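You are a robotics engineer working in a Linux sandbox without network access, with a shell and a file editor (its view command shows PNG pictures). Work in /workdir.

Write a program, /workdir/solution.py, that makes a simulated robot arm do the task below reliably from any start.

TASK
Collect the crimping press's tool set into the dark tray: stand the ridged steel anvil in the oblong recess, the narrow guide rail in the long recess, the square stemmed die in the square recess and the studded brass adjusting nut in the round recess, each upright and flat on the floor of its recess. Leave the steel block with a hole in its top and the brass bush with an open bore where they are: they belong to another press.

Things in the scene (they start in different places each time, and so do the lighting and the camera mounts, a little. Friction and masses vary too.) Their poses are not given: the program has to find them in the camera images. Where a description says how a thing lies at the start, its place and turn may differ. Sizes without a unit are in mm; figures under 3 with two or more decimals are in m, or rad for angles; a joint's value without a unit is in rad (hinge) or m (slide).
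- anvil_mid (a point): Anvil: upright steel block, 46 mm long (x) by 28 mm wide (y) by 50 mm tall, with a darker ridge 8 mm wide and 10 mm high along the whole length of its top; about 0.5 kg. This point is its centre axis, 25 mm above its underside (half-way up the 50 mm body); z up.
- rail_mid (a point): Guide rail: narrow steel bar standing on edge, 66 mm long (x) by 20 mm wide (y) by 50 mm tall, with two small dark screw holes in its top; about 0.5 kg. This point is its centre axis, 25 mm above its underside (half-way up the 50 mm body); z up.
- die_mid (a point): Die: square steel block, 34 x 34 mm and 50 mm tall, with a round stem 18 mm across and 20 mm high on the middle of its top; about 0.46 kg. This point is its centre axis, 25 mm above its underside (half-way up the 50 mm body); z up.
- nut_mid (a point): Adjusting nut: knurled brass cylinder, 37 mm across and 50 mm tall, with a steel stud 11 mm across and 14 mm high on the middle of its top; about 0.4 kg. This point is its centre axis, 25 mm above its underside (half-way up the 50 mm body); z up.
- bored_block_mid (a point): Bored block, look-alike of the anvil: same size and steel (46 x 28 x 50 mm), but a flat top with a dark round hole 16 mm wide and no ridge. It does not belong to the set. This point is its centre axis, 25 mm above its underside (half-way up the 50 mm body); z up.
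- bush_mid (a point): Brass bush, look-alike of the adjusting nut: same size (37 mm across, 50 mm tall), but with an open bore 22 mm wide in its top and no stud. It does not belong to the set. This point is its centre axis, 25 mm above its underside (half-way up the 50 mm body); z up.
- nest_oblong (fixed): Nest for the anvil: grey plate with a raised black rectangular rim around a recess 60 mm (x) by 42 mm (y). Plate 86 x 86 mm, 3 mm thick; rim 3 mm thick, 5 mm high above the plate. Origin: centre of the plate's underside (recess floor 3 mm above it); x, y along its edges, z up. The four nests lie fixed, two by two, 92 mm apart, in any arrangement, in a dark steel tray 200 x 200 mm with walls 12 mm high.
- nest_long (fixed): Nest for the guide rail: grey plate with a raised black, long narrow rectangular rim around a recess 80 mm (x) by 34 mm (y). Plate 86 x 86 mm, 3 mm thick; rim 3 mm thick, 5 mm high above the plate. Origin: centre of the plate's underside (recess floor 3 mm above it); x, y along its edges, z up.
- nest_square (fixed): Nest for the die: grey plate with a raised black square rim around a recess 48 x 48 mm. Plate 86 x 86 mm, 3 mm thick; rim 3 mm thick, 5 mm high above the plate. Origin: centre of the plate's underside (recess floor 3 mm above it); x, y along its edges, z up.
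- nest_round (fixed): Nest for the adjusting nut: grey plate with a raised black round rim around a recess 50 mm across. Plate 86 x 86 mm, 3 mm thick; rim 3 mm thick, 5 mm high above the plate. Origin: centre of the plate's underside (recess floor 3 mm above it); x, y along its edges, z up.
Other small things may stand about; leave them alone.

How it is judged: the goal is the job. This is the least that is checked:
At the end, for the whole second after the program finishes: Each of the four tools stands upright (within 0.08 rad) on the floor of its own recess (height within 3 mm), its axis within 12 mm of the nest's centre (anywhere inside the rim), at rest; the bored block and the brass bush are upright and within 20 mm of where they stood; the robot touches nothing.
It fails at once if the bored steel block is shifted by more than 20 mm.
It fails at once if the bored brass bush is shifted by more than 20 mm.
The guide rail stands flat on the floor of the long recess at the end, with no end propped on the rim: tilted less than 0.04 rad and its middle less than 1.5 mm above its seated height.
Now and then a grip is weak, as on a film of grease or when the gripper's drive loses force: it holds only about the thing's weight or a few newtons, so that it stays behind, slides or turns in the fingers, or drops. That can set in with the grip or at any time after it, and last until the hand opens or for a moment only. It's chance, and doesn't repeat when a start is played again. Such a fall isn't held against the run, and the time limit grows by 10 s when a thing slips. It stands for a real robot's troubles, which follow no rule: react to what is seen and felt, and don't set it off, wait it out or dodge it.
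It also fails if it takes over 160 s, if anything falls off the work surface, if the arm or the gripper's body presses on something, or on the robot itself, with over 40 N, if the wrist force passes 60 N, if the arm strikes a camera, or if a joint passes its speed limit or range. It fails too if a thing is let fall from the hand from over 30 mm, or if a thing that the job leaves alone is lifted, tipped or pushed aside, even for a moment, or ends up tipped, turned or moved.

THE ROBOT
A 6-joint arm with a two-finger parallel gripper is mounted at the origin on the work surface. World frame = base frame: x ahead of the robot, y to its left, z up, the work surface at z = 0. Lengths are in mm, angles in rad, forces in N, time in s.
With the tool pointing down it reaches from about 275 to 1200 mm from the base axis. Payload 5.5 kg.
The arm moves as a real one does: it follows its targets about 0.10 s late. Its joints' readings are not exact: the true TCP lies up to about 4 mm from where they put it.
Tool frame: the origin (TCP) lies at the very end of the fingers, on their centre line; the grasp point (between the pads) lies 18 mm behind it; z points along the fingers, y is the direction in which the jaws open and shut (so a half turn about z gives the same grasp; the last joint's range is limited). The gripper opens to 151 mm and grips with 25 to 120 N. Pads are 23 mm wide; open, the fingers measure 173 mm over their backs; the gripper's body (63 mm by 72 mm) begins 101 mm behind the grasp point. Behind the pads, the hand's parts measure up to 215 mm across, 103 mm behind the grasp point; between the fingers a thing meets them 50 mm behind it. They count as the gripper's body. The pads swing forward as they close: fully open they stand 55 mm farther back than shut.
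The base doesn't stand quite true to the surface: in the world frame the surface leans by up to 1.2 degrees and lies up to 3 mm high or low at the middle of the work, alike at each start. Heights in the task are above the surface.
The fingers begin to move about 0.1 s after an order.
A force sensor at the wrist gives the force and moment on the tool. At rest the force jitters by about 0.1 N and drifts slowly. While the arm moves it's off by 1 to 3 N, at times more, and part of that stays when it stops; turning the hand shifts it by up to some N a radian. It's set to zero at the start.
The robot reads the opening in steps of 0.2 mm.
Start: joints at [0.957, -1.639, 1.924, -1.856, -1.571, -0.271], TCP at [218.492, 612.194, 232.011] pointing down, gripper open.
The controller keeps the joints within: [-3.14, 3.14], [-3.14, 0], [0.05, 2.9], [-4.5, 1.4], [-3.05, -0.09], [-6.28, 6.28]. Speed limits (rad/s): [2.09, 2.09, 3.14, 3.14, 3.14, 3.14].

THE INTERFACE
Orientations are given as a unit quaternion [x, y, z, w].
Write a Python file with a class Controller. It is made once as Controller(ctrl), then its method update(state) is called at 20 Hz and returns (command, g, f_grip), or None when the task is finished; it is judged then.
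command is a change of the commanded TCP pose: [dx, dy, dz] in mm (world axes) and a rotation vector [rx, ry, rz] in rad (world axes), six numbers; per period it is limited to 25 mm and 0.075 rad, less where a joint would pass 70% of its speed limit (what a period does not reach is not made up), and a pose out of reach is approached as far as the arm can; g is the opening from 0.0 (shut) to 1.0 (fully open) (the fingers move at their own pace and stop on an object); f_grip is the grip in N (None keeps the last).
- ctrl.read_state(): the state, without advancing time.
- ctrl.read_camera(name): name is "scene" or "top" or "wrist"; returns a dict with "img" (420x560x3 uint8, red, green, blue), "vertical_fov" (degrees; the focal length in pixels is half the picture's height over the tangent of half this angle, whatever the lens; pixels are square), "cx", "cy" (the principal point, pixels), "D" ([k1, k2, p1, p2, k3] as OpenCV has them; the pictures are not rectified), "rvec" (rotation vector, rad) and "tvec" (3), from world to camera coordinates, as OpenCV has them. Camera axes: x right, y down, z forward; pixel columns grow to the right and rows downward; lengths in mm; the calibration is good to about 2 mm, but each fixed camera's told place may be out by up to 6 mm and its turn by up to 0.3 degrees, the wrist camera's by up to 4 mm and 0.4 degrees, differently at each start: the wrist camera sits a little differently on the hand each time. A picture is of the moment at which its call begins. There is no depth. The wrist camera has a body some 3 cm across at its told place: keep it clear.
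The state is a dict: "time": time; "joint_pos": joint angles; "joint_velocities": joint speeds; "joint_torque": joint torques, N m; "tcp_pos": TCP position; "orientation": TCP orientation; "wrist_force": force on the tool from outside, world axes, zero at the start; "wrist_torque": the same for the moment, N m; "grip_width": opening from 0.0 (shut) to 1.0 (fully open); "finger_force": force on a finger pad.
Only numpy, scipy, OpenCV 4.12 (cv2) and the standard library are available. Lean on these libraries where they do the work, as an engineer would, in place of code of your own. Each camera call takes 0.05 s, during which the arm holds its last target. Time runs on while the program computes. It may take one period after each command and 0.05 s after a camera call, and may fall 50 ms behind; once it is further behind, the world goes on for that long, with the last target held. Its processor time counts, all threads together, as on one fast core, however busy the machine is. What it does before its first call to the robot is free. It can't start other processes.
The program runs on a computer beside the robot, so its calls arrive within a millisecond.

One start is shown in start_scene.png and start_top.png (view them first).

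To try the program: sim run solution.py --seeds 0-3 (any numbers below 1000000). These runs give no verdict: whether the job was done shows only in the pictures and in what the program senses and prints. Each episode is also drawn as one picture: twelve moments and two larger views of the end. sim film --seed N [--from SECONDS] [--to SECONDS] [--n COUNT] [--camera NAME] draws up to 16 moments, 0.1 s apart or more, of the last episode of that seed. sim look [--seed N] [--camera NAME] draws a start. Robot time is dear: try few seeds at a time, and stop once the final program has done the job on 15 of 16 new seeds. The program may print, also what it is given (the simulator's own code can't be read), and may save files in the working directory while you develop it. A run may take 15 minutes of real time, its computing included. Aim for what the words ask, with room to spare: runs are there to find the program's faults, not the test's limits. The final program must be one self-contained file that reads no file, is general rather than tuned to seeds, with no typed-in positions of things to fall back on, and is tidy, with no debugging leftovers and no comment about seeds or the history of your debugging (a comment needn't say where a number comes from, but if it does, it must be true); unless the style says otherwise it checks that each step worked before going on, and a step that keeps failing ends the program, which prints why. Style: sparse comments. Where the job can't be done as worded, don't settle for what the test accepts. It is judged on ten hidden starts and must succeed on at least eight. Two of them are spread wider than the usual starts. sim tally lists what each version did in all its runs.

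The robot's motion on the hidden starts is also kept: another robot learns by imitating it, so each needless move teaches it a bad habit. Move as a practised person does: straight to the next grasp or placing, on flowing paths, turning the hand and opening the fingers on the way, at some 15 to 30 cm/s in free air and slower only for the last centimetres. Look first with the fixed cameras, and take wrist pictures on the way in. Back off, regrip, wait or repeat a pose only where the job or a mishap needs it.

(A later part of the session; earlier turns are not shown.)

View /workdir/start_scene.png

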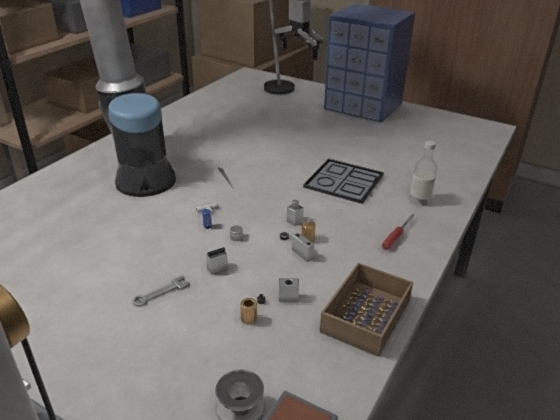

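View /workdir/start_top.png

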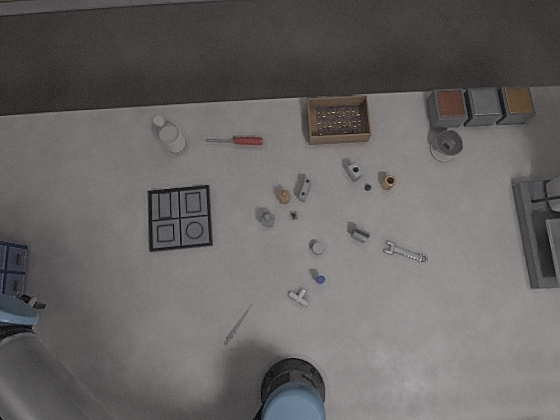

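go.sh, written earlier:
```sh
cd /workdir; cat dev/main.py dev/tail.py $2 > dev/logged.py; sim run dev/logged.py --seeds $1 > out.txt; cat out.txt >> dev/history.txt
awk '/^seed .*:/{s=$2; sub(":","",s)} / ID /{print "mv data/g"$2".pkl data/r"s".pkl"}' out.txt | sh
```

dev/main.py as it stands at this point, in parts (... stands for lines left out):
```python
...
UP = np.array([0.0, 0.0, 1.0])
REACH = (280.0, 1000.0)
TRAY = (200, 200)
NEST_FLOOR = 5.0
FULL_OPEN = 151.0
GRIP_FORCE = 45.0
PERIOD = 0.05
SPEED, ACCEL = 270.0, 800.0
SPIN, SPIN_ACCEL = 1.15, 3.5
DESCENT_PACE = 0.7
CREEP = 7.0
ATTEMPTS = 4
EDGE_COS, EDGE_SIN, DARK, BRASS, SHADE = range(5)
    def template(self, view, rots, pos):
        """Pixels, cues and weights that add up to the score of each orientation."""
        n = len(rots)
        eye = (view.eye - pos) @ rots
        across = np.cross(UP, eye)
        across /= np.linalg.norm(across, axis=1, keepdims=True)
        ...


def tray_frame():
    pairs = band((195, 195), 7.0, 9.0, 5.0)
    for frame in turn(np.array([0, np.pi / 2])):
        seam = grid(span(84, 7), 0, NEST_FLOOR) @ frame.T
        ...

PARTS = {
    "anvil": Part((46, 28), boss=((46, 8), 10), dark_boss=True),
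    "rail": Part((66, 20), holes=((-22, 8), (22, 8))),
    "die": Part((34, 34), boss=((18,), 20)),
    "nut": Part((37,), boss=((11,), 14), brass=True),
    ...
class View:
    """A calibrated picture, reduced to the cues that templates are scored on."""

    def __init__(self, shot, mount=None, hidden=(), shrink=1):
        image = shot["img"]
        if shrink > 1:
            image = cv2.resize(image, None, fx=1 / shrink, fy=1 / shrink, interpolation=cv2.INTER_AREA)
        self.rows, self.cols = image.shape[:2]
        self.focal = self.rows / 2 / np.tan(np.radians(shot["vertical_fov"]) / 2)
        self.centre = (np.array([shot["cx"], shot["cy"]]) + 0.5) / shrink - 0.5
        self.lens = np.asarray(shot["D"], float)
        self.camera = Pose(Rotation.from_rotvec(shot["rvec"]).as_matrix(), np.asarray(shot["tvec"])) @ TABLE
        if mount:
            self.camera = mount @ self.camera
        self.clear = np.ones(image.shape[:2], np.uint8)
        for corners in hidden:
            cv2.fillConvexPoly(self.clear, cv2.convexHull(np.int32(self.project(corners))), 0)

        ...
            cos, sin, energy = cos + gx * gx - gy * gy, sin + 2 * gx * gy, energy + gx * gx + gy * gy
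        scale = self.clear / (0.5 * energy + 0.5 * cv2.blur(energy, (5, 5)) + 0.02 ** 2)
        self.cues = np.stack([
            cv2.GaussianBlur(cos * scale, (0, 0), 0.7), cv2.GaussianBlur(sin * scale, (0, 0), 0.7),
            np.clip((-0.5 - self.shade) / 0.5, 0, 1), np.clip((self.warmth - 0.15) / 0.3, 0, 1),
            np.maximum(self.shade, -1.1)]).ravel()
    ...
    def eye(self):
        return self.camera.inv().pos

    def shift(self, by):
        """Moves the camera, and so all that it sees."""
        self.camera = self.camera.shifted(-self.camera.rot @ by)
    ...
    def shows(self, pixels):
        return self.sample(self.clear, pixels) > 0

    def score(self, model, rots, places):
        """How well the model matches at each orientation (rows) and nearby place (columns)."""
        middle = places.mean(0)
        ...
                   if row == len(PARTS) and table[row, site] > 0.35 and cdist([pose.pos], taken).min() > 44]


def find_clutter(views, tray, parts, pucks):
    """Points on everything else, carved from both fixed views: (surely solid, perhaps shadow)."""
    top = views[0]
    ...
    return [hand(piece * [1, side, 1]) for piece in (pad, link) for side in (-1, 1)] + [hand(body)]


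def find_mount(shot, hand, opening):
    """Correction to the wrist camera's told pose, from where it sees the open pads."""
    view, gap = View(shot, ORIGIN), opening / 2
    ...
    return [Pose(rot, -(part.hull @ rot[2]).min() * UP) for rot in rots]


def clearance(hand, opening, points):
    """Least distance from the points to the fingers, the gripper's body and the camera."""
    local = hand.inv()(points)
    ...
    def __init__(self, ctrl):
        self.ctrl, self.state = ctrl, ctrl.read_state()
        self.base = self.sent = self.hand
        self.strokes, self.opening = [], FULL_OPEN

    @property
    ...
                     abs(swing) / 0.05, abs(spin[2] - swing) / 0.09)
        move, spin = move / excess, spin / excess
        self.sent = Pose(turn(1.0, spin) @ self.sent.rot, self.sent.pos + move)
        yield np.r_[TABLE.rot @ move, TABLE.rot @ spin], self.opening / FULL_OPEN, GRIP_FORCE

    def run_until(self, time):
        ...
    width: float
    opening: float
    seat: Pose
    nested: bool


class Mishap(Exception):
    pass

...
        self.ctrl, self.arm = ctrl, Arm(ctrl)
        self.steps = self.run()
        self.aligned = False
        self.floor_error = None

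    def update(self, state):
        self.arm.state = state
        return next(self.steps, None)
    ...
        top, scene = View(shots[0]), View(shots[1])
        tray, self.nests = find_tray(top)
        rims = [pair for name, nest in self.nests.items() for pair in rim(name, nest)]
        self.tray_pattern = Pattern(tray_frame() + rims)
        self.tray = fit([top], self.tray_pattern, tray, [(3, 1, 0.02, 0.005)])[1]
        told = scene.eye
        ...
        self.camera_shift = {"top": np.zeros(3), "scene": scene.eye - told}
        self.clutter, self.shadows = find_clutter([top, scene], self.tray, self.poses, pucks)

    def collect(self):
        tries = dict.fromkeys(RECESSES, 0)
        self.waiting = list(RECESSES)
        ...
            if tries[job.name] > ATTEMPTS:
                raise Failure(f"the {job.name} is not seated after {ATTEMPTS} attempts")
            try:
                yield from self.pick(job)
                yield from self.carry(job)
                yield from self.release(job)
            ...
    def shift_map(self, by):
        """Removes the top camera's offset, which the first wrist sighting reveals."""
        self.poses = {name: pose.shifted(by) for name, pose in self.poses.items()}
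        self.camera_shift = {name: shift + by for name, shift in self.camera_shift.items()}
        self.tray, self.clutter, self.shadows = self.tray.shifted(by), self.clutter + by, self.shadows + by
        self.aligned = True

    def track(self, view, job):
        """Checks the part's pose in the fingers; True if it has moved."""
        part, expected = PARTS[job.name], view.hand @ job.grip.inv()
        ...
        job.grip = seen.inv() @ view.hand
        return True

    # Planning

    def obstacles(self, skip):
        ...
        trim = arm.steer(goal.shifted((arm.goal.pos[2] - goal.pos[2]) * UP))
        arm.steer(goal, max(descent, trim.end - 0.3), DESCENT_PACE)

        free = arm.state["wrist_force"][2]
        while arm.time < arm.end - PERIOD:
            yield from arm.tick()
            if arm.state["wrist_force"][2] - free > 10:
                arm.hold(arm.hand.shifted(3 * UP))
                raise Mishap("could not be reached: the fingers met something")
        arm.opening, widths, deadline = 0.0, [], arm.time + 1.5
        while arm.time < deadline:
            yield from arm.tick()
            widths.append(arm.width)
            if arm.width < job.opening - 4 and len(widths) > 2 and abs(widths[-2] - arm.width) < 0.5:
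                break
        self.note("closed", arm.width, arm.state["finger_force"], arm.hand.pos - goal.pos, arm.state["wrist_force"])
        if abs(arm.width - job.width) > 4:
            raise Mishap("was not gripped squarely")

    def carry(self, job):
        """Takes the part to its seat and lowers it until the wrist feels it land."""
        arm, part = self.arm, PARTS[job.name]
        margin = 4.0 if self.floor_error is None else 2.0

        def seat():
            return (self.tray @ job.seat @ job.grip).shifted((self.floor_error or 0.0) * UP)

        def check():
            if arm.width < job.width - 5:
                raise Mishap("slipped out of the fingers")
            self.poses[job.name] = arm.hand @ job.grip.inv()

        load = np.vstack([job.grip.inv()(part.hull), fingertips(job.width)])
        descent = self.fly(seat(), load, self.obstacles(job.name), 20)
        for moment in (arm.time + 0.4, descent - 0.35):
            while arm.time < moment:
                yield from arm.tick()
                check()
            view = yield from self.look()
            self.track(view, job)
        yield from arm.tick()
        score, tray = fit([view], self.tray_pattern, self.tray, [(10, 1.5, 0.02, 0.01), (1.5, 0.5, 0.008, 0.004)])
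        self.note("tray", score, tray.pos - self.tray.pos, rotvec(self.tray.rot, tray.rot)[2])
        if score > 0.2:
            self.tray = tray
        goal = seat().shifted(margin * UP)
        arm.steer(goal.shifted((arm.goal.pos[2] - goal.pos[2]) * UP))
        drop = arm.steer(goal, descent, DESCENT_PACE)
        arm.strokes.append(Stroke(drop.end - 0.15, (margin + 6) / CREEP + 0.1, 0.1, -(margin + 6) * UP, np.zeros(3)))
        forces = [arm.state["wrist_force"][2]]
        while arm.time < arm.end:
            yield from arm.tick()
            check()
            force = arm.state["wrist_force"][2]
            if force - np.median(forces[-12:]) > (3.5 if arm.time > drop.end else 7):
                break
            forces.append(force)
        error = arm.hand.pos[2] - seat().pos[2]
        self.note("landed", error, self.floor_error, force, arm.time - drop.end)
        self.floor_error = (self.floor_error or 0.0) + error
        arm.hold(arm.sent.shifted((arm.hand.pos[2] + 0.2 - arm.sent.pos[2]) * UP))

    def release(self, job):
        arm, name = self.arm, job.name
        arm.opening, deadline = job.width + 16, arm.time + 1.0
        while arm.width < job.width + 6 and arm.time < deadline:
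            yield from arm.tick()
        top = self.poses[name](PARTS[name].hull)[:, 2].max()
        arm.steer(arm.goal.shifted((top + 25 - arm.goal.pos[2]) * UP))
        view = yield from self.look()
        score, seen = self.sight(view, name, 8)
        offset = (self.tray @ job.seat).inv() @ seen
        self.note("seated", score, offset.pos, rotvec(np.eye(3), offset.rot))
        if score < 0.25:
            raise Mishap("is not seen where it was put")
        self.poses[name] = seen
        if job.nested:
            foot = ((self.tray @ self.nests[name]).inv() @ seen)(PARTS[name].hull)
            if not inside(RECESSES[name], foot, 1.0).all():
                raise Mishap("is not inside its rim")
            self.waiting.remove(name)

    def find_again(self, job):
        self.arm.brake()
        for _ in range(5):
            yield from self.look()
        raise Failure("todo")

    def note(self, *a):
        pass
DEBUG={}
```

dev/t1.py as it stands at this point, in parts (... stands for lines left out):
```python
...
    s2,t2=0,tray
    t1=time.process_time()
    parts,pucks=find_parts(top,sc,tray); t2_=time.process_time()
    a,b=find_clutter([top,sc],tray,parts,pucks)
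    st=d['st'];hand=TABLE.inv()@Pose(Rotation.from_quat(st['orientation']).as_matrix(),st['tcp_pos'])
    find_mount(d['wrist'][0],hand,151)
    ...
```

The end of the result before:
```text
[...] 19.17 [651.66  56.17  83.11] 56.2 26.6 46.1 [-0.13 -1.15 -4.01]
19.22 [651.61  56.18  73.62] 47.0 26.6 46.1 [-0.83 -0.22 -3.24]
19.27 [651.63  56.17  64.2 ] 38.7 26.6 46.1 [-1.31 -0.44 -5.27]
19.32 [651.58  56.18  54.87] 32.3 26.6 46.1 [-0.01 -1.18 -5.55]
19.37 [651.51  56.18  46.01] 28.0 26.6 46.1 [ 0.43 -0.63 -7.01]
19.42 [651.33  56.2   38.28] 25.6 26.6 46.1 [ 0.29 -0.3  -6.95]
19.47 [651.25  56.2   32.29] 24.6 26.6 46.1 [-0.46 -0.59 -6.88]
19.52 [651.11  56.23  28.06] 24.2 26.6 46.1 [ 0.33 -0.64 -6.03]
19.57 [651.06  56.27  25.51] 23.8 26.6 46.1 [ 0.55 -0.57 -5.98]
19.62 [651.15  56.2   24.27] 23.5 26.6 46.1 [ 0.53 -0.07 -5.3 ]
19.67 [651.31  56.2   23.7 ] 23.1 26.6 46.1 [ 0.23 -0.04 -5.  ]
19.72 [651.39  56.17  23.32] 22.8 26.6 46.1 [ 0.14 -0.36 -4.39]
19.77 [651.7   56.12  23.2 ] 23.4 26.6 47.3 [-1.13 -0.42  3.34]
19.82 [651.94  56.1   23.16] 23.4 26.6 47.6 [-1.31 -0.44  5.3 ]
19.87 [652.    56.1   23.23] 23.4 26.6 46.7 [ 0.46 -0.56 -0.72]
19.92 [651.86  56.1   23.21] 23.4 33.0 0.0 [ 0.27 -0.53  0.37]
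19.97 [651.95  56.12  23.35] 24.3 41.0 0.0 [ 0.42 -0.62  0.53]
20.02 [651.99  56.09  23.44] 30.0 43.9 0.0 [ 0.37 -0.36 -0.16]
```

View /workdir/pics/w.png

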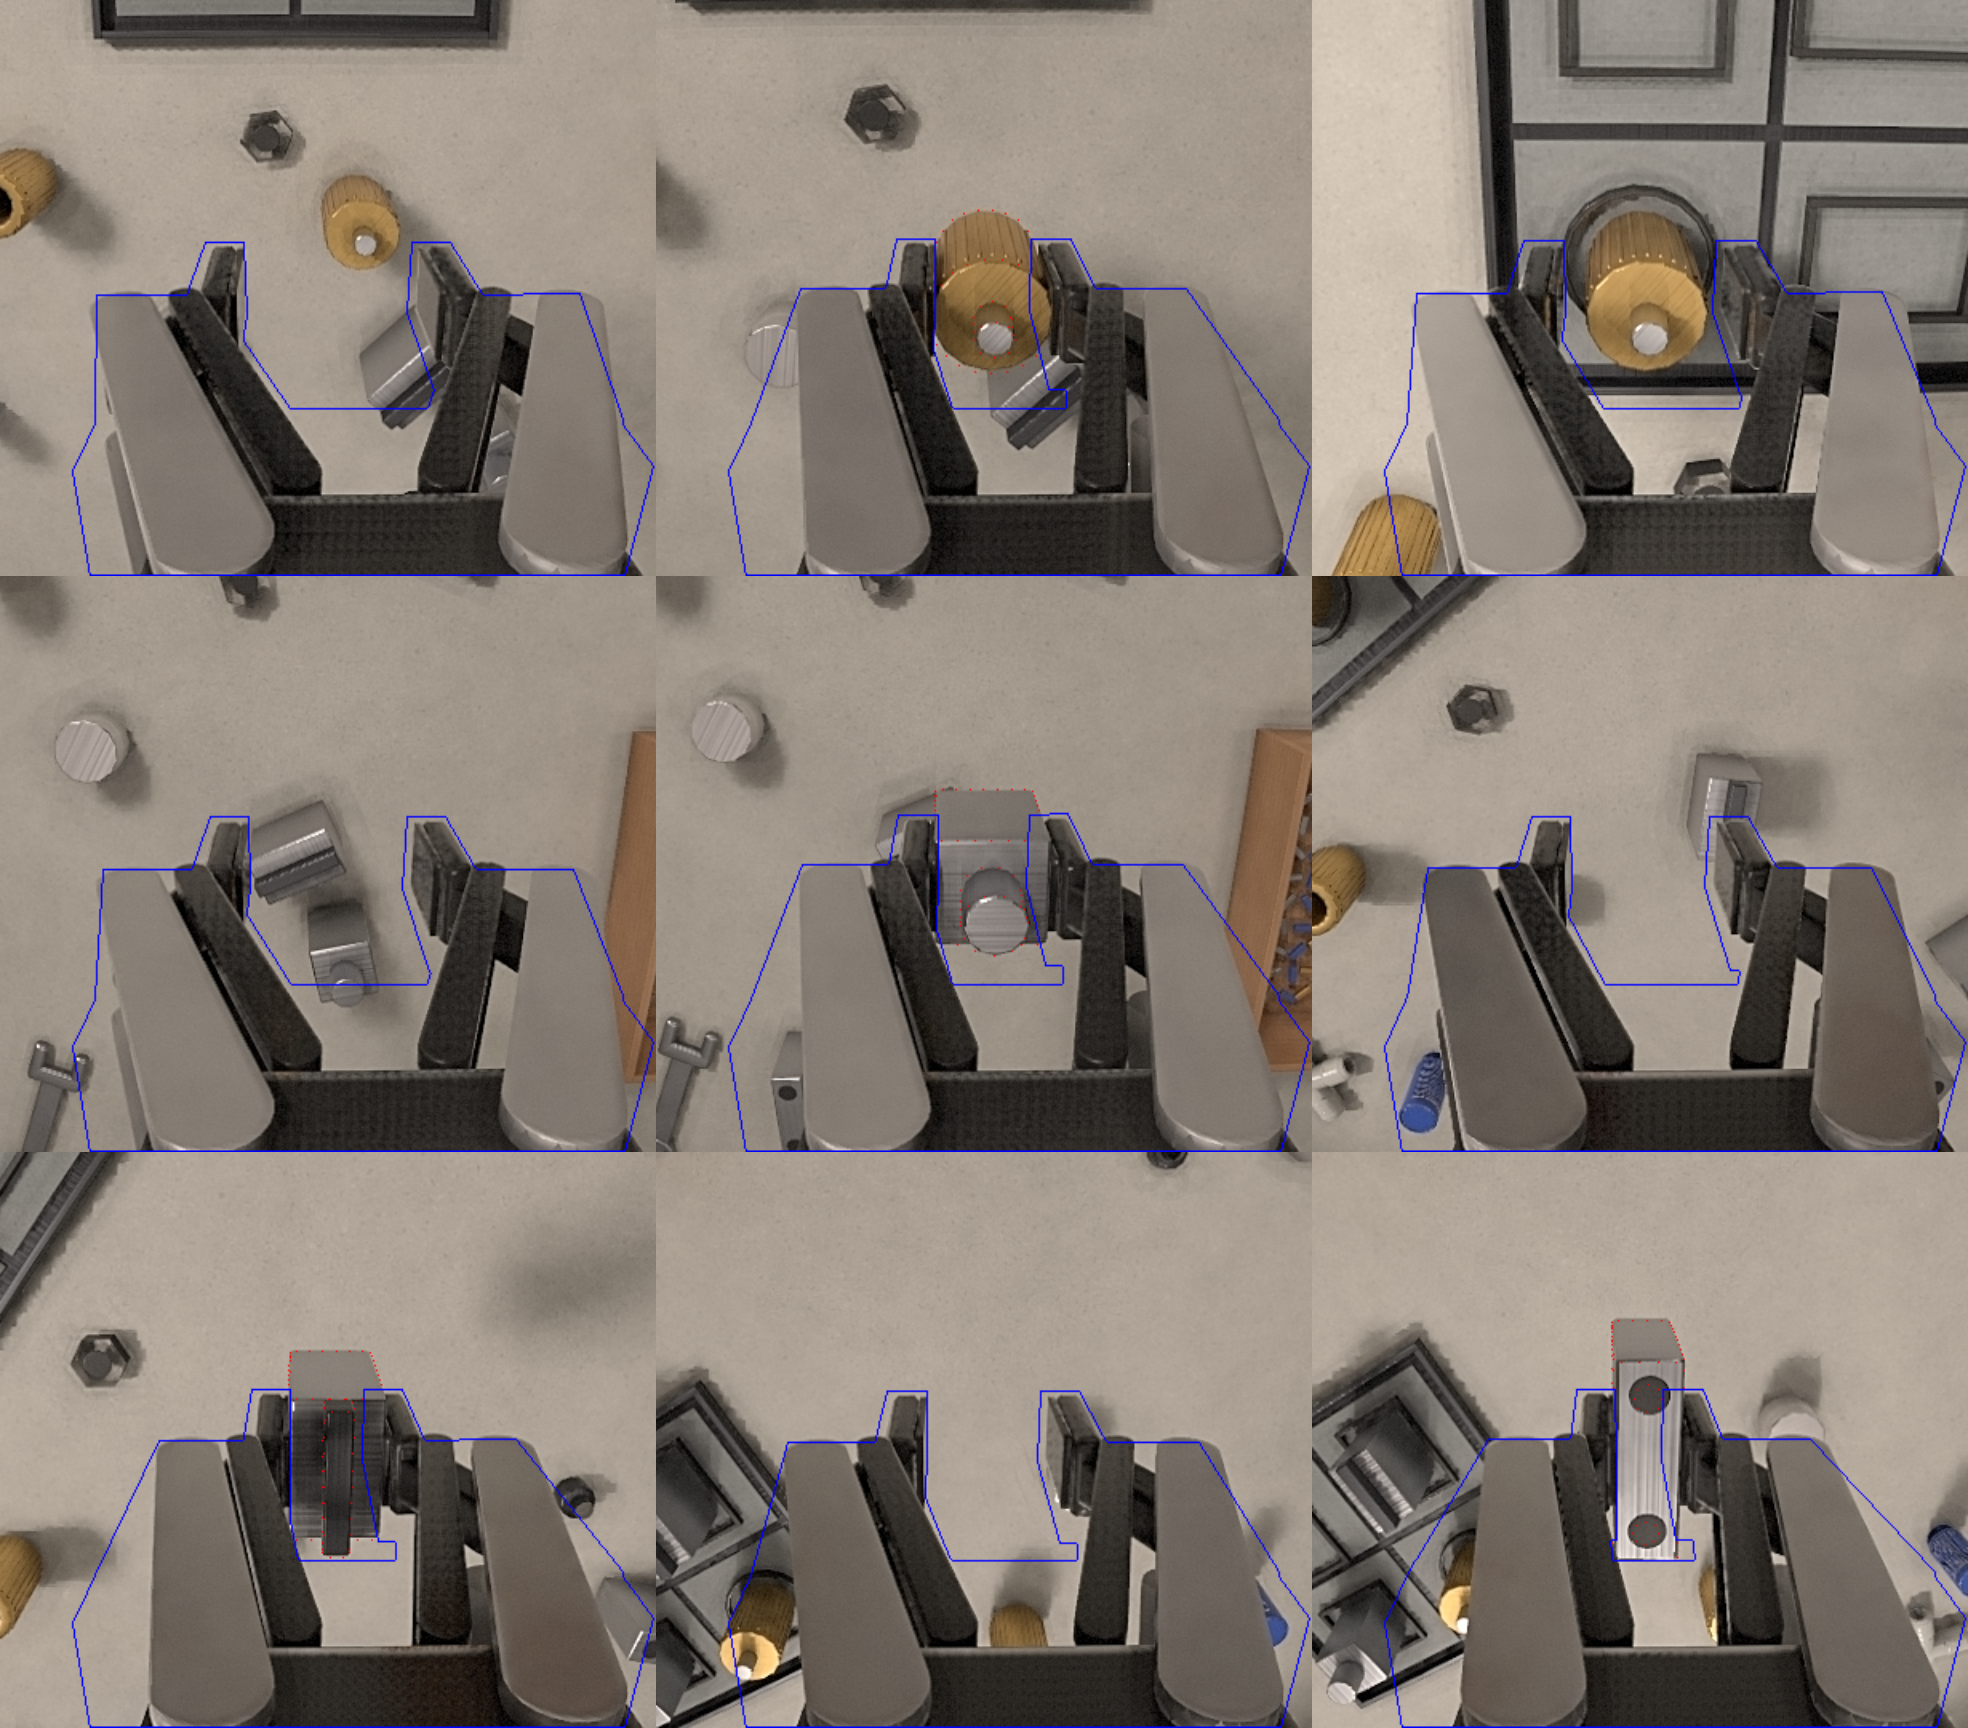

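```bash
cd /workdir; cat > dev/ed.py <<'E'
class Ed:
    def __init__(s,p='/workdir/dev/main.py'): s.p=p; s.s=open(p).read()
    def rep(s,a,b):
        assert s.s.count(a)>=1,a
        s.s=s.s.replace(a,b)
    def cut(s,a,b,new):
        i=s.s.index(a); j=s.s.index(b,i); s.s=s.s[:i]+new+s.s[j:]
    def save(s): open(s.p,'w').write(s.s)
E
PYTHONPATH=dev python3 - <<'E'
from ed import Ed
e=Ed()
e.rep("holes=((-22, 8), (22, 8))","holes=((-20, 11), (20, 11))")
e.rep("NEST_FLOOR = 5.0","NEST_FLOOR = 7.0")
e.rep("GRIP_FORCE = 45.0","LIGHT_GRIP, FIRM_GRIP = 27.0, 70.0")
e.rep("self.strokes, self.opening = [], FULL_OPEN","self.strokes, self.opening, self.force = [], FULL_OPEN, LIGHT_GRIP")
e.rep("FULL_OPEN, GRIP_FORCE","FULL_OPEN, self.force")
e.rep("CREEP = 7.0","CREEP = 11.0")
e.rep("band((195, 195), 7.0, 9.0, 5.0)","band((195, 195), 9.0, 9.0, NEST_FLOOR)")
e.rep("eye = (view.eye - pos) @ rots","eye = ((view.eye - pos) @ rots)[:, 0]")
e.cut("    def score(self","        stride",'''    def score(self, model, rots, places, offsets=0.0):
        """How well the model matches at each orientation (rows) and nearby place (columns)."""
        middle = places.mean(0)
        terms = model.template(self, rots, np.reshape(middle + offsets, (-1, 1, 3)))
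''')
e.rep("hidden=(), shrink=1):","hidden=(), spread=0.7):")
e.cut("        if shrink > 1","        self.rows","")
e.rep('(np.array([shot["cx"], shot["cy"]]) + 0.5) / shrink - 0.5','np.array([shot["cx"], shot["cy"]])')
e.rep("(0, 0), 0.7), cv2.GaussianBlur(sin * scale, (0, 0), 0.7)","(0, 0), spread), cv2.GaussianBlur(sin * scale, (0, 0), spread)")
e.cut("        for corners in hidden","\n        to_log","        self.hide(hidden)\n")
e.rep("    def shift(self, by):",'''    def hide(self, shapes):
        self.clear &= 1 - self.silhouette(shapes)

    def silhouette(self, shapes):
        mask = np.zeros((self.rows, self.cols), np.uint8)
        for points in shapes:
            cv2.fillConvexPoly(mask, cv2.convexHull(np.int32(np.rint(self.project(points)))), 1)
        return mask

    def shift(self, by):''')
e.rep("PARTS = {",'''def tray_detail(nests):
    """The borders of the plates and rims, as they look from close by."""
    pairs = []
    for name, nest in nests.items():
        inner = np.array(RECESSES[name])
        for size, z, side in (((86, 86), 0, 1.1), (inner, 5, 1.1), (inner + 6, 5, -1.1)):
            points, tangents = outline(size, z, 8.0)
            out = side * np.cross(tangents, UP)
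            pairs.append((nest(points + out), nest(points - out)))
    return Pattern(pairs)


PARTS = {''')
e.cut("def find_clutter","def find_mount",'''def find_clutter(top, scene, tray, parts, pucks):
    """Points on everything else, carved from both fixed views: (surely solid, perhaps shadow)."""
    known = [pose(PARTS[name].hull) for name, pose in parts.items()]
    known.append(tray(grid([-108, 108], [-108, 108], [-6, 20])))
    free_top, free_scene = (cv2.dilate(view.silhouette(known), np.ones((5, 5))) == 0 for view in (top, scene))

    def carve(marked, ceiling):
        above, aside = marked(top) & free_top, cv2.dilate(marked(scene), np.ones((3, 3)))
        column, points = work_area(4.0), []
        for z in np.arange(6, ceiling, 8.0):
            # Behind a known thing the scene camera cannot tell height; clutter there is taken as low.
            side = aside | ~free_scene if z < 25 else aside & free_scene
            for view, mask in ((top, above), (scene, side)):
                column = column[view.sample(mask, view.project(column + z * UP)) > 0]
            points.append(column + z * UP)
        return np.vstack(points)

    solid = carve(lambda view: np.uint8((view.shade < -0.5) | (np.abs(view.warmth) > 0.25)), 90)
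    return np.vstack([solid] + [pose(PUCK.hull) for pose in pucks]), carve(unusual, 50)


def hand_outline(hand, opening, holding):
    """Convex pieces of the hand that block the wrist camera's view."""
    gap, tip = opening / 2, -setback(opening)
    pad = grid([8 if holding else -12, 12.5], [gap, gap + 12], [tip + 1, tip - 40])
    link = np.vstack([grid([0, 12], [gap + 5, gap + 20], tip - 42), grid([0, 20], [gap + 6, gap + 33], tip - 62),
                      grid([-12, 16], [14, 48], -125)])
    body = grid([-32, 6], [-45, 45], [-123, -135])
    return [hand(piece * [1, side, 1]) for piece in (pad, link) for side in (-1, 1)] + [hand(body)]


''')
e.rep("def clearance(",'''def settle(view, part, pose, tray):
    """Refines the pose of a dropped part, which may be propped on a rim or a wall."""
    local = tray.inv()(pose.pos[None])
    floors = [NEST_FLOOR, NEST_FLOOR + 5] if inside(TRAY, local, -5)[0] else [0.0]
    tilts = [-1, 0, 1] if inside(TRAY, local, 35)[0] else [0]
    for angle, step in ((0.1, 1.5), (0.1, 1.0), (0.05, 1.0), (0.025, 0.5)):
        rots = Rotation.from_rotvec(angle * grid(tilts, tilts, [-1, 0, 1])).as_matrix() @ pose.rot
        heights = np.add.outer(floors, -(rots[:, 2] @ part.hull.T).min(1)).ravel()
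        rots, ray = np.tile(rots, (len(floors), 1, 1)), pose.pos - view.eye
        offsets = np.outer(heights - pose.pos[2], ray / ray[2])
        places = pose.pos + step * grid(span(4, 1), span(4, 1))
        scores = view.score(part, rots, places, offsets)
        i, j = np.unravel_index(scores.argmax(), scores.shape)
        pose = Pose(rots[i], places[j] + offsets[i])
    return float(scores[i, j]), pose


def find_dropped(view, part, around, radius, others, tray):
    """The best match for a part that may stand or lie any way up."""
    places = around * [1, 1, 0] + grid(span(radius, 2.5), span(radius, 2.5))
    spots = cv2.blur(np.float32(unusual(view) & view.clear), (41, 41))
    places = places[view.sample(spots * view.clear, view.project(places + 20 * UP)) > 0.3]
    places = places[cdist(places[:, :2], np.array(others)[:, :2]).min(1) > 24]
    if not len(places):
        return best([])
    groups, fits = tiles(places, 70), []
    places = np.vstack(groups)
    for rest in rest_poses(part):
        rots = turn(np.arange(0, 6.28 if lean(rest.rot) else part.period - 0.01, np.pi / 12)) @ rest.rot
        coarse = sweep([view], part, rots, groups, rest.pos[2] + 3)
        for k in peaks(places, coarse.max(0), 4, 12):
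            guess = Pose(rots[coarse[:, k].argmax()], places[k] + rest.pos + 3 * UP)
            fits.append(settle(view, part, guess, tray))
    DEBUG["fits"] = fits
    return best(fits)


def clearance(''')
e.rep("        self.floor_error = None\n","        self.floor_error = None\n        self.disturbed = set()\n")
e.cut("        self.tray_pattern = Pattern","    def collect",'''        self.tray = fit([top], Pattern(tray_frame() + rims), tray, [(3, 1, 0.02, 0.005)])[1]
        self.tray_pattern = tray_detail(self.nests)
        self.poses, pucks = find_parts(top, scene, self.tray)
        self.clutter, self.shadows = find_clutter(top, scene, self.tray, self.poses, pucks)

''')
e.cut("        self.camera_shift = {name","        self.tray, self.clutter","")
e.cut("    def look(","    def sight",'''    def look(self, holding=False):
        yield from self.arm.tick(lead=PERIOD / 2)
        hand, width = self.arm.hand, min(self.arm.width, FULL_OPEN)
        view = View(self.ctrl.read_camera("wrist"), self.mount, hand_outline(hand, width, holding), 1.2)
        view.hand = hand
        yield from self.arm.tick()
        return view

    def sight_tray(self, view):
        view.hide([pose(PARTS[name].hull) for name, pose in self.poses.items()])
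        shown = view.shows(view.project(self.tray(self.tray_pattern.dark))).mean()
        if shown < 0.15:
            return False
        score, tray = fit([view], self.tray_pattern, self.tray, [(8, 1, 0, 1), (1.5, 0.5, 0.008, 0.004)])
        self.note("tray", score, shown, tray.pos - self.tray.pos, 1000 * rotvec(self.tray.rot, tray.rot)[2])
        if score > 0.12:
            self.tray = tray
        return score > 0.12

''')
e.cut("    def track(","    # Planning",'''    def track(self, view, job, sure=True):
        """Checks the part's pose in the fingers; True if it has slid or turned."""
        part, hand = PARTS[job.name], view.hand
        pose = hand @ job.grip.inv()
        still = fit([view], part, pose, [(0.5, 0.5, 0, 1)], hand.rot)[0]
        if sure and still > 0.8 * job.match:
            return False
        pivot, slide, pitch = hand(-12 * UP), 22.0, 0.0
        for slides, pitches in ((span(26, 3.2), span(0.45, 0.15)), (span(5, 1), span(0.1, 0.033))):
            tries = grid(slide + slides, pitch + pitches)
            turns = turn(tries[:, 1], hand.rot[:, 1])
            offsets = np.einsum("nij,nj->ni", turns, pose.pos - pivot - tries[:, :1] * UP)
            places = pivot + grid(span(1, 0.5), span(1, 0.5)) @ hand.rot.T
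            scores = view.score(part, turns @ pose.rot, places, offsets) - 0.1 * np.abs(tries[:, 1:2])
            i, j = np.unravel_index(scores.argmax(), scores.shape)
            slide, pitch = tries[i, :2]
        self.note("track", job.match, still, scores[i, j], slide, pitch)
        if scores[i, j] < max(0.25, still + 0.08):
            return False
        job.grip, job.match = Pose(turns[i] @ pose.rot, places[j] + offsets[i]).inv() @ hand, scores[i, j]
        return True

''')
e.rep("    nested: bool\n","    nested: bool\n    match: float = 0.0\n    slipped: bool = False\n")
e.cut("    def pick(","        free = arm.state",'''    def approach(self, job):
        """Flies to the part, correcting the aim from a wrist picture on the way down."""
        arm, name, part = self.arm, job.name, PARTS[job.name]
        goal = self.poses[name] @ job.grip
        top = self.poses[name](part.hull)[:, 2].max()
        wary = not self.aligned or name in self.disturbed or job.opening < job.width + 15
        above = top + (35 if self.aligned else 70) - goal.pos[2]
        descent = self.fly(goal, fingertips(job.opening), self.obstacles(None), above)
        across = arm.strokes[-1]
        arm.steer(goal.shifted((top + 12 - goal.pos[2]) * wary * UP), descent, DESCENT_PACE)
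        yield from arm.run_until(min(across.start + across.ramp, descent - 0.3))
        arm.opening, arm.force = job.opening, LIGHT_GRIP
        yield from arm.run_until(descent - 0.35)

        def shown(hand):
            return view.shows(view.project((view.hand @ hand.inv() @ self.poses[name])(part.hull))).mean()

        while True:
            arrived = arm.time > across.end
            view = yield from self.look()
            if arrived or shown(view.hand) > 0.7:
                score, seen = self.sight(view, name, 10 if self.aligned else 18)
                self.note("sight", name, score, shown(view.hand), arm.hand.pos[2] - top, seen.pos - self.poses[name].pos, rotvec(self.poses[name].rot, seen.rot)[2])
                if score > 0.25:
                    break
                if arrived:
                    raise Mishap("is not where it was expected")
            while arm.time <= across.end and shown(arm.at(arm.time - PERIOD)) < 0.75:
                yield from arm.tick()
        if not self.aligned:
            self.shift_map(seen.pos - self.poses[name].pos)
        self.poses[name], goal = seen, seen @ job.grip
        trim = arm.steer(goal.shifted((arm.goal.pos[2] - goal.pos[2]) * UP))
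        if wary:
            arm.steer(goal, max(trim.end, arm.end) - 0.33, DESCENT_PACE)

    def grasp(self, job):
        arm = self.arm
''')
e.rep("yield from self.pick(job)","yield from self.approach(job)\n                yield from self.grasp(job)")
e.rep("while arm.time < arm.end - PERIOD:","while arm.time < arm.end - PERIOD:")
e.cut("    def carry(","    def note",'''    def carry(self, job):
        """Takes the part to its seat, planning anew whenever it shifts in the fingers."""
        arm, part, origin = self.arm, PARTS[job.name], self.poses[job.name].pos
        job.width, job.match = arm.width, 0.0
        for _ in range(8):
            if (yield from self.set_down(job)):
                return
            self.poses[job.name] = arm.hand @ job.grip.inv()
            arm.brake(0.15)
            arm.force, job.slipped = FIRM_GRIP, True
            if arm.width < job.width - 4:
                yield from self.close()
                job.width = arm.width
                if job.width < 4:
                    raise Mishap("slipped out of the fingers")
                if not self.track((yield from self.look(holding=True)), job, sure=False):
                    job.grip = Pose(job.grip.rot, (part.hull[:, 2].max() - 4) * UP)
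            elif np.linalg.norm(self.poses[job.name].pos - origin) < 12:
                raise Mishap("stayed behind")
            print(f"{arm.time:.1f} s: the {job.name} shifted in the fingers.")
        raise Failure(f"the {job.name} cannot be set down")

    def set_down(self, job):
        """Flies to the seat and lowers the part until the wrist feels it land; False if it shifts."""
        arm, name, part = self.arm, job.name, PARTS[job.name]
        margin = 10.0 if job.slipped or name in self.disturbed else 3.5 if self.floor_error is None else 2.0

        def seat():
            return (self.tray @ job.seat @ job.grip).shifted((self.floor_error or 0.0) * UP)

        load = np.vstack([job.grip.inv()(part.hull), fingertips(job.width)])
        goal = seat().shifted(margin * UP)
        descent = self.fly(goal, load, self.obstacles(name))
        drop = arm.steer(goal, descent, DESCENT_PACE)
        depth = 2 * margin + 6
        arm.strokes.append(Stroke(arm.end - 0.15, depth / CREEP + 0.1, 0.1, -depth * UP, np.zeros(3)))
        slow = arm.strokes[-1].start + 0.15

        forces, due, aimed = [], arm.time, not job.nested
        while arm.time < arm.end:
            if arm.width < job.width - 4:
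                return False
            self.poses[name] = arm.hand @ job.grip.inv()
            forces.append(arm.state["wrist_force"][2])
            if arm.time > drop.start and forces[-1] - np.median(forces[-10:]) > (4 if arm.time > slow else 10):
                break
            if not due <= arm.time < slow - 0.2:
                yield from arm.tick()
                continue
            view = yield from self.look(holding=True)
            self.poses[name] = view.hand @ job.grip.inv()
            due = np.clip(descent - 0.4, arm.time + 0.04, arm.time + 0.24)
            if not job.match:
                score, seen = fit([view], part, self.poses[name], [(3, 0.5, 0, 1)], view.hand.rot)
                self.note("held", score, (self.poses[name].inv() @ seen).pos)
                job.grip, job.match = seen.inv() @ view.hand, max(score, 0.45)
            elif self.track(view, job):
                return False
            elif not aimed and arm.time > descent - 0.3:
                aimed = self.sight_tray(view)
                arm.steer(seat().shifted((arm.goal.pos[2] - seat().pos[2]) * UP))

        error = arm.hand.pos[2] - seat().pos[2]
        self.note("landed", error, self.floor_error, forces[-1], arm.time - slow)
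        arm.hold(arm.sent.shifted((arm.hand.pos[2] + 0.2 - arm.sent.pos[2]) * UP))
        if abs(error) < 3 and margin < 5:
            self.floor_error = (self.floor_error or 0.0) + error
            return True
        view = yield from self.look(holding=True)
        self.track(view, job)
        self.poses[name] = view.hand @ job.grip.inv()
        self.sight_tray(view)
        target = self.tray @ job.seat
        miss = self.poses[name].pos - target.pos
        self.note("miss", miss, rotvec(target.rot, self.poses[name].rot))
        return np.hypot(*miss[:2]) < 5 and miss[2] < 15 and lean(target.rot.T @ self.poses[name].rot) < 0.2

    def release(self, job):
        arm, name = self.arm, job.name
        arm.opening, deadline = job.opening - 2, arm.time + 1.0
        while arm.width < job.width + 6 and arm.time < deadline:
            yield from arm.tick()
        self.poses[name] = self.tray @ job.seat
        top = self.poses[name](PARTS[name].hull)[:, 2].max()
        arm.steer(arm.goal.shifted((top + 25 - arm.goal.pos[2]) * UP))
        yield from arm.run_until(arm.time + 0.1)
        view = yield from self.look()
        score, seen = self.sight(view, name, 8)
        self.note("seated", score, ((self.tray @ job.seat).inv() @ seen).pos, rotvec(self.poses[name].rot, seen.rot))
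        if score < 0.25:
            raise Mishap("is not seen where it was put")
        self.poses[name] = seen
        if job.nested:
            self.sight_tray(view)
            if not self.seated(name):
                raise Mishap("is not inside its rim")
            self.waiting.remove(name)

    def seated(self, name):
        pose = (self.tray @ self.nests[name]).inv() @ self.poses[name]
        return lean(pose.rot) < 0.13 and inside(RECESSES[name], pose(PARTS[name].hull), 0.5).all()

    def find_again(self, job):
        """Backs away and looks for the part, first from close by, then from higher up and around."""
        arm, name = self.arm, job.name
        spot = self.poses[name].pos * [1, 1, 0]
        others = [pose.pos for other, pose in self.poses.items() if other != name]
        arm.brake(0.15)
        arm.opening = max(job.opening, arm.width + 8)
        yield from arm.run_until(arm.time + 0.25)
        level = Rotation.align_vectors(-UP, arm.goal.rot[:, 2])[0].as_matrix() @ arm.goal.rot
        stops = [(arm.goal.shifted(max(0, 115 - arm.goal.pos[2]) * UP), 60)]
        for x, y in ((0, 0), (-200, 0), (0, 250), (200, 0), (0, -250)):
            stops.append((Pose(level, spot + level @ [x, y, -250]), 220))
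        for stop, radius in stops:
            if reachable(stop):
                arm.steer(stop, pace=0.8)
                yield from arm.run_until(arm.end)
                view = yield from self.look()
                score, pose = find_dropped(view, PARTS[name], spot if radius < 100 else stop.pos, radius, others, self.tray)
                self.note("search", [(round(s, 2), p.pos, round(lean(p.rot), 2)) for s, p in sorted(DEBUG.get("fits", []), key=lambda f: -f[0])[:4]])
                if score > 0.4:
                    break
        else:
            raise Failure(f"the {name} cannot be found again")
        self.poses[name] = pose
        self.disturbed.add(name)
        if self.seated(name):
            self.waiting.remove(name)

''')
e.cut("        arm.opening, widths, deadline","        self.note(\"closed\"","        yield from self.close()\n")
e.rep(", arm.hand.pos - goal.pos, arm.state",", arm.state")
e.rep("if abs(arm.width - job.width) > 4:","if not -5 < arm.width - job.width < 3:")
e.rep("    def grasp(self",'''    def close(self):
        arm = self.arm
        arm.opening, deadline, before = 0.0, arm.time + 1.5, np.inf
        yield from arm.run_until(arm.time + 0.15)
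        while before - arm.width > 0.5 and arm.time < deadline:
            before = arm.width
            yield from arm.tick()

    def grasp(self''')
e.save()
e=Ed('dev/t1.py'); e.rep("find_clutter([top,sc],","find_clutter(top,sc,"); e.save()
E
OPENBLAS_NUM_THREADS=1 python3 dev/t1.py;  sh dev/go.sh 1-4; cat out.txt
```

```text
0 t 0.65 1.31 0.08 tray 0.50 0.00 [0. 0. 0.] 9614 22 2 1758 38327
    [0.41 0.43 0.49 0.63 0.53 0.53] other site [0.31 0.18 0.45 0.39 0.34 0.48] other class [0.27 0.28 0.39 0.48 0.45 0.39]
1 t 0.17 1.24 0.07 tray 0.46 0.00 [0. 0. 0.] 7951 22 1 2969 43373
    [0.66 0.25 0.59 0.66 0.69 0.76] other site [0.43 0.18 0.35 0.45 0.57 0.57] other class [0.57 0.34 0.43 0.57 0.46 0.45]
2 t 0.12 1.06 0.06 tray 0.43 0.00 [0. 0. 0.] 8899 25 1 4722 37957
    [0.54 0.44 0.43 0.56 0.66 0.62] other site [0.41 0.31 0.27 0.4  0.4  0.53] other class [0.4  0.3  0.35 0.53 0.41 0.4 ]
3 t 0.11 1.31 0.08 tray 0.49 0.00 [0. 0. 0.] 8960 23 1 3084 36285
    [0.55 0.25 0.4  0.56 0.66 0.63] other site [0.35 0.2  0.31 0.35 0.36 0.56] other class [0.36 0.   0.37 0.56 0.35 0.35]
4 t 0.11 1.15 0.08 tray 0.52 0.00 [0. 0. 0.] 7489 20 1 1910 30872
    [0.65 0.5  0.54 0.55 0.72 0.66] other site [0.44 0.18 0.32 0.44 0.54 0.48] other class [0.54 0.34 0.54 0.48 0.44 0.44]
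5 t 0.11 1.15 0.07 tray 0.51 0.00 [0. 0. 0.] 9521 26 3 3131 36989
    [0.66 0.54 0.61 0.56 0.65 0.72] other site [0.38 0.19 0.35 0.38 0.56 0.45] other class [0.56 0.   0.55 0.45 0.38 0.37]
6 t 0.08 0.85 0.08 tray 0.45 0.00 [0. 0. 0.] 6781 19 2 1154 34019
    [0.55 0.41 0.49 0.65 0.59 0.73] other site [0.34 0.17 0.36 0.43 0.39 0.58] other class [0.37 0.34 0.43 0.58 0.34 0.43]
7 t 0.10 1.22 0.08 tray 0.50 0.00 [0. 0. 0.] 8849 22 2 2746 35086
    [0.56 0.51 0.42 0.45 0.59 0.55] other site [0.3  0.26 0.3  0.3  0.42 0.42] other class [0.42 0.29 0.43 0.42 0.37 0.29]
8 t 0.12 1.05 0.08 tray 0.57 0.00 [0. 0. 0.] 7855 23 1 2048 34911
    [0.54 0.49 0.44 0.51 0.57 0.63] other site [0.34 0.23 0.28 0.36 0.38 0.43] other class [0.38 0.31 0.42 0.43 0.34 0.36]
9 t 0.09 1.20 0.08 tray 0.53 0.00 [0. 0. 0.] 10259 26 3 2252 37909
    [0.49 0.42 0.62 0.65 0.63 0.55] other site [0.41 0.19 0.34 0.46 0.35 0.54] other class [0.35 0.33 0.55 0.54 0.41 0.42]
10 t 0.09 0.81 0.06 tray 0.39 0.00 [0. 0. 0.] 8646 19 1 1339 34708
    [0.51 0.53 0.53 0.6  0.59 0.68] other site [0.34 0.3  0.38 0.48 0.35 0.45] other class [0.32 0.39 0.38 0.45 0.45 0.48]
11 t 0.08 1.14 0.09 tray 0.51 0.00 [0. 0. 0.] 8340 20 1 2949 32371
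    [0.51 0.4  0.48 0.5  0.6  0.66] other site [0.35 0.17 0.42 0.38 0.36 0.52] other class [0.36 0.35 0.22 0.52 0.42 0.38]
seed 1: ran (31.82 s, 1.88 s of it while the program computed)
  peaks (forces smoothed over 0.04 s; joint_speed as a share of its limit): {'wrist_N': 12.87, 'joint_speed': 0.47}
  printed:
    1.45 plan nut 3.15 37 57 [  0.     0.   -10.19] 26.97
    4.40 sight nut 0.59 0.82 55.76 [ 9. -9.  0.] 0.00
    5.35 closed 34.86 28.09 [-0.15  0.31  2.87]
    5.50 held 0.38 [ 0.5 -0.5  0. ]
    6.60 tray 0.28 0.74 [-0.5  0.5  0. ] 0.00
    7.55 landed 0.07 None 6.74 0.27
    7.95 seated 0.50 [ 0.02 -0.5   0.  ] [0. 0. 0.]
    7.95 tray 0.32 0.41 [-1.  1.  0.] -4.00
    8.10 plan rail 2.37 20 40 [ 0.    0.   -8.63] 38.12
    9.60 sight rail 0.10 1.00 42.54 [-4.33 10.33  0.  ] 0.26
    9.75 sight rail 0.12 0.76 42.19 [-3.42  9.92  0.  ] 0.30
    10.15 sight rail 0.13 0.77 19.94 [-7.25 -3.    0.  ] -0.17
    10.30 sight rail 0.06 1.00 -7.29 [-4.25  1.25  0.  ] -0.03
    10.45 sight rail 0.07 1.00 -27.99 [-6.5  -3.25  0.  ] -0.16
    10.4 s: the rail is not where it was expected.
    11.65 search [(0.15, array([ 337.07, -120.53,   33.  ]), np.float64(1.57)), (0.14, array([ 299.27, -133.76,   33.  ]), np.float64(1.57)), (0.09, array([ 342.56, -126.52,   25.  ]), np.float64(3.14)), (0.08, array([ 314.28, -150.23,   10.  ]), np.float64(1.57))]
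    12.96 search [(0.43, array([561.41,  38.18,  25.  ]), np.float64(0.0)), (0.38, array([ 425.39, -242.6 ,   25.  ]), np.float64(3.14)), (0.34, array([ 447.13, -252.25,   10.  ]), np.float64(1.57)), (0.34, array([549.13,  80.77,  38.2 ]), np.float64(1.32))]
    13.72 plan die 1.90 34 54 [ 0.    0.   -9.84] 69.00
    15.28 sight die 0.57 0.84 20.97 [-1.25 -2.5   0.  ] 0.00
    16.02 closed 33.17 29.55 [0.17 0.03 2.67]
    16.18 held 0.35 [-0.5  0.5 -0. ]
    18.38 track 0.45 0.31 0.36 2.50 -0.00
    18.38 tray 0.37 0.44 [ 1.25 -1.75  0.  ] 0.00
    18.77 track 0.45 0.29 0.34 2.50 -0.00
    19.32 landed 0.08 0.07 10.46 0.16
    19.73 seated 0.54 [ 0.47 -0.17  0.  ] [0. 0. 0.]
    19.73 tray 0.30 0.57 [-2.25  0.5   0.  ] 0.00
    19.82 plan rail 1.97 20 40 [ 0.    0.   -8.63] 25.43
    20.38 sight rail 0.64 1.00 50.36 [-2.    3.75  0.  ] -0.02
    21.57 closed 19.02 28.44 [0.8  0.26 3.31]
    21.73 held 0.61 [-0.5  0.   0. ]
    22.43 tray 0.31 0.70 [1.25 0.   0.  ] 0.00
    23.98 landed -0.07 0.15 10.65 0.91
    24.12 tray 0.31 0.66 [-1.   0.5  0. ] 0.00
    24.12 miss [ 1.37 -0.5   0.07] [-0. -0.  0.]
    24.52 seated 0.64 [-0.47  0.17  0.  ] [0.   0.   0.02]
    24.52 tray 0.29 0.70 [0. 0. 0.] -4.00
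    24.57 plan anvil 2.26 28 48 [ 0.    0.   -9.25] 67.06
    26.23 sight anvil 0.56 0.83 35.06 [-1.   -1.75  0.  ] 0.03
    27.27 closed 27.26 28.63 [0.26 0.75 3.36]
    27.43 held 0.33 [-0.5  0.5  0. ]
    27.82 track 0.45 0.35 0.40 2.50 -0.00
    28.62 track 0.45 0.35 0.39 2.50 -0.00
    28.62 tray 0.26 0.19 [ 2.75 -1.25  0.  ] 8.00
    29.68 landed 0.12 0.15 11.10 0.16
    30.07 seated 0.56 [ 0.47 -0.17  0.  ] [0. 0. 0.]
    30.07 tray 0.31 0.43 [-2.    0.75  0.  ] -4.00
    All four tools are seated.
    ID 265171
seed 2: ran (32.21 s, 1.06 s of it while the program computed)
  peaks (forces smoothed over 0.04 s; joint_speed as a share of its limit): {'wrist_N': 12.42, 'joint_speed': 0.5}
  printed:
    1.41 plan anvil 3.11 28 48 [ 0.    0.   -9.25] 51.66
    4.21 sight anvil 0.68 0.95 29.97 [-3.86 -1.29  0.  ] 0.02
    5.11 closed 27.26 28.44 [ 0.02 -0.34  3.51]
    5.26 held 0.62 [-0.5  1.   0. ]
    6.46 track 0.62 0.47 0.52 3.50 -0.00
    6.76 track 0.62 0.37 0.46 4.50 -0.00
    6.8 s: the anvil shifted in the fingers.
    6.91 tray 0.41 0.73 [1.   2.75 0.  ] -8.00
    8.76 landed -4.30 None 8.17 1.27
    8.91 tray 0.39 0.72 [ 0. -1.  0.] 4.00
    8.91 miss [ 0.34  1.18 -4.37] [ 0. -0. -0.]
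    9.36 seated 0.43 [1.42 1.01 0.  ] [ 0.    0.   -0.02]
    9.36 tray 0.39 0.75 [0. 0. 0.] 0.00
    9.51 plan die 2.45 34 54 [ 0.    0.   -9.84] 27.82
    11.21 sight die 0.49 0.87 35.13 [0.92 0.67 0.  ] 0.06
    12.46 closed 33.17 29.45 [ 0.63 -0.37  2.76]
    12.61 held 0.40 [-1.  1.  0.]
    14.11 tray 0.37 0.65 [-1.  0.  0.] 0.00
    15.16 landed -0.28 None 7.19 0.32
    15.56 seated 0.59 [0. 0. 0.] [0.   0.   0.02]
    15.56 tray 0.41 0.52 [0.25 0.5  0.  ] 0.00
    15.66 plan rail 3.02 20 40 [ 0.    0.   -8.63] 44.07
    18.11 sight rail 0.70 0.76 15.05 [-1.92 -2.17  0.  ] 0.00
    18.71 closed 19.02 28.91 [ 0.47 -0.08  3.63]
    18.86 held 0.58 [-0.5  1.   0. ]
    20.61 tray 0.15 0.27 [-2.25 -2.5   0.  ] 4.00
    21.41 landed 0.38 -0.28 8.14 0.11
    21.81 seated 0.68 [0. 0. 0.] [0.   0.   0.02]
    21.81 tray 0.29 0.62 [2.5 0.  0. ] -8.00
    21.86 plan nut 2.65 37 57 [  0.     0.   -10.19] 36.82
    23.96 sight nut 0.58 0.96 35.20 [-0.5 -4.5  0. ] 0.00
    25.21 closed 34.86 27.55 [ 0.08 -0.17  2.5 ]
    25.36 held 0.38 [-1.06 -0.35  0.  ]
    26.16 track 0.45 0.33 0.45 4.75 -0.00
    26.2 s: the nut shifted in the fingers.
    27.71 track 0.45 0.36 0.42 2.50 -0.00
    27.71 tray 0.15 0.30 [-3.    1.75  0.  ] 8.00
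    28.11 track 0.45 0.33 0.39 2.50 -0.00
    28.31 track 0.45 0.32 0.37 2.50 -0.00
    28.51 track 0.45 0.31 0.36 2.50 -0.00
    29.86 landed -4.25 0.10 10.57 1.29
    30.01 tray 0.36 0.45 [ 1.5  -0.75  0.  ] -4.00
    30.01 miss [-0.92  0.68 -4.18] [ 0. -0.  0.]
    30.46 seated 0.42 [-2.11  0.98  0.  ] [0. 0. 0.]
    30.46 tray 0.33 0.49 [ 0.5  -0.25  0.  ] -4.00
    All four tools are seated.
    ID 453967
seed 3: stopped at 21.98 s: the force at the wrist passed 60 N (21.98 s, 1.54 s of it while the program computed)
  peaks (forces smoothed over 0.04 s; joint_speed as a share of its limit): {'wrist_N': 60.43, 'joint_speed': 0.49}
  printed:
    1.89 plan die 2.91 34 54 [ 0.    0.   -9.84] 34.82
    3.99 sight die 0.53 0.75 91.87 [3.56 4.04 0.  ] 0.00
    5.44 closed 33.17 29.07 [0.1  0.1  1.65]
    5.59 held 0.49 [ 0.5 -1.5  0. ]
    6.59 tray 0.50 0.76 [0.5 1.  0. ] -8.00
    7.59 landed -0.12 None 5.39 0.30
    7.99 seated 0.55 [0. 0. 0.] [0. 0. 0.]
    7.99 tray 0.43 0.55 [-1.5   0.25  0.  ] 0.00
    8.14 plan nut 1.80 37 57 [  0.     0.   -10.19] 23.92
    9.79 sight nut 0.29 0.93 35.68 [-1.25  0.    0.  ] 0.00
    10.89 closed 34.86 28.72 [-0.04 -0.22  1.28]
    11.04 held 0.40 [2. 1. 0.]
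    12.84 tray 0.49 0.71 [1. 0. 0.] -4.00
    13.64 landed -0.01 -0.12 7.61 0.15
    14.04 seated 0.47 [-0.53 -0.47  0.  ] [0. 0. 0.]
    14.04 tray 0.50 0.42 [-0.5  0.   0. ] 4.00
    14.14 plan anvil 2.28 28 48 [ 0.    0.   -9.25] 16.51
    16.19 sight anvil 0.60 0.97 15.71 [-2.75 -2.    0.  ] -0.09
    16.84 closed 27.26 29.69 [ 0.21 -0.08  2.39]
    16.99 held 0.64 [ 0.5 -1.5  0. ]
    18.19 tray 0.43 0.43 [ 1.67 -1.33  0.  ] 0.00
    19.09 landed 0.10 -0.13 7.85 0.13
    19.49 seated 0.67 [-0.03 -0.5   0.  ] [0.   0.   0.02]
    19.49 tray 0.41 0.48 [-1.25 -0.5   0.  ] 0.00
    19.54 plan rail 2.50 20 40 [ 0.    0.   -8.63] 20.17
    21.29 sight rail 0.22 1.00 38.48 [  6.75 -12.5    0.  ] -0.18
    21.89 sight rail 0.36 0.93 8.69 [  8.5 -12.5   0. ] -0.08
seed 4: ran (30.1 s, 0.95 s of it while the program computed)
  peaks (forces smoothed over 0.04 s; joint_speed as a share of its limit): {'wrist_N': 11.05, 'joint_speed': 0.38}
  printed:
    1.30 plan anvil 3.37 28 48 [ 0.    0.   -9.25] 52.07
    3.80 sight anvil 0.65 1.00 88.21 [6.55 4.02 0.  ] 0.00
    5.05 closed 27.26 28.97 [0.49 0.26 3.34]
    5.20 held 0.61 [0.5 0.5 0. ]
    6.65 tray 0.37 0.61 [-1.25 -2.    0.  ] 4.00
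    7.05 track 0.61 0.47 0.54 4.75 -0.00
    7.60 landed 0.10 None 4.60 0.27
    8.00 seated 0.50 [ 0.16 -0.47  0.  ] [0.   0.   0.02]
    8.00 tray 0.27 0.70 [-0.75  1.5   0.  ] -4.00
    8.15 plan rail 2.23 20 40 [ 0.    0.   -8.63] 51.03
    9.85 sight rail 0.45 0.75 38.51 [ 0.75 -1.25  0.  ] 0.02
    11.00 closed 19.02 29.07 [0.79 0.15 4.28]
    11.15 held 0.38 [-0.5  1.5  0. ]
    12.75 tray 0.39 0.69 [ 0.5 -2.   0. ] -4.00
    13.60 landed 0.13 0.10 7.15 0.14
    14.00 seated 0.54 [-0.27 -0.98  0.  ] [0.   0.   0.03]
    14.00 tray 0.35 0.66 [-0.5   1.25  0.  ] 0.00
    14.10 plan die 2.36 34 54 [ 0.    0.   -9.84] 34.49
    15.70 sight die 0.54 1.00 35.18 [ 5. -5.  0.] 0.00
    16.80 closed 33.38 28.80 [ 0.35 -0.09  3.7 ]
    16.95 held 0.37 [ 1.  -1.5  0. ]
    17.75 track 0.45 0.33 0.38 2.50 -0.00
    18.35 tray 0.34 0.59 [ 1. -2.  0.] 4.00
    19.30 landed -0.09 0.24 9.82 0.17
    19.70 seated 0.55 [-0.64  0.31  0.  ] [0.   0.   0.02]
    19.70 tray 0.29 0.54 [0.   1.25 0.  ] 0.00
    19.75 plan nut 2.24 37 57 [  0.     0.   -10.19] 39.47
    21.65 sight nut 0.54 0.94 35.90 [ 2.5  -1.25  0.  ] 0.00
    22.90 closed 34.86 28.03 [0.71 0.16 2.08]
    23.05 held 0.45 [1.31 0.54 0.  ]
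    25.25 tray 0.32 0.41 [ 0.75 -1.    0.  ] 4.00
    25.45 track 0.45 0.35 0.45 8.75 0.10
    25.4 s: the nut shifted in the fingers.
    25.60 tray 0.28 0.39 [-0.75  1.75  0.  ] -8.00
    27.75 landed -6.82 0.15 5.57 1.50
    27.90 tray 0.29 0.35 [-0.17  0.83  0.  ] 0.00
    27.90 miss [ 0.28 -0.77 -6.8 ] [ 0. -0.  0.]
    28.35 seated 0.53 [-1.36 -0.43  0.  ] [0. 0. 0.]
    28.35 tray 0.23 0.40 [0.25 0.5  0.  ] -4.00
    All four tools are seated.
    ID 349603
seed 1 drawn, picture: /workdir/pics/film_20_1.png
seed 2 drawn, picture: /workdir/pics/film_20_2.png
seed 3 drawn, picture: /workdir/pics/film_20_3.png
seed 4 drawn, picture: /workdir/pics/film_20_4.png
4 run
```

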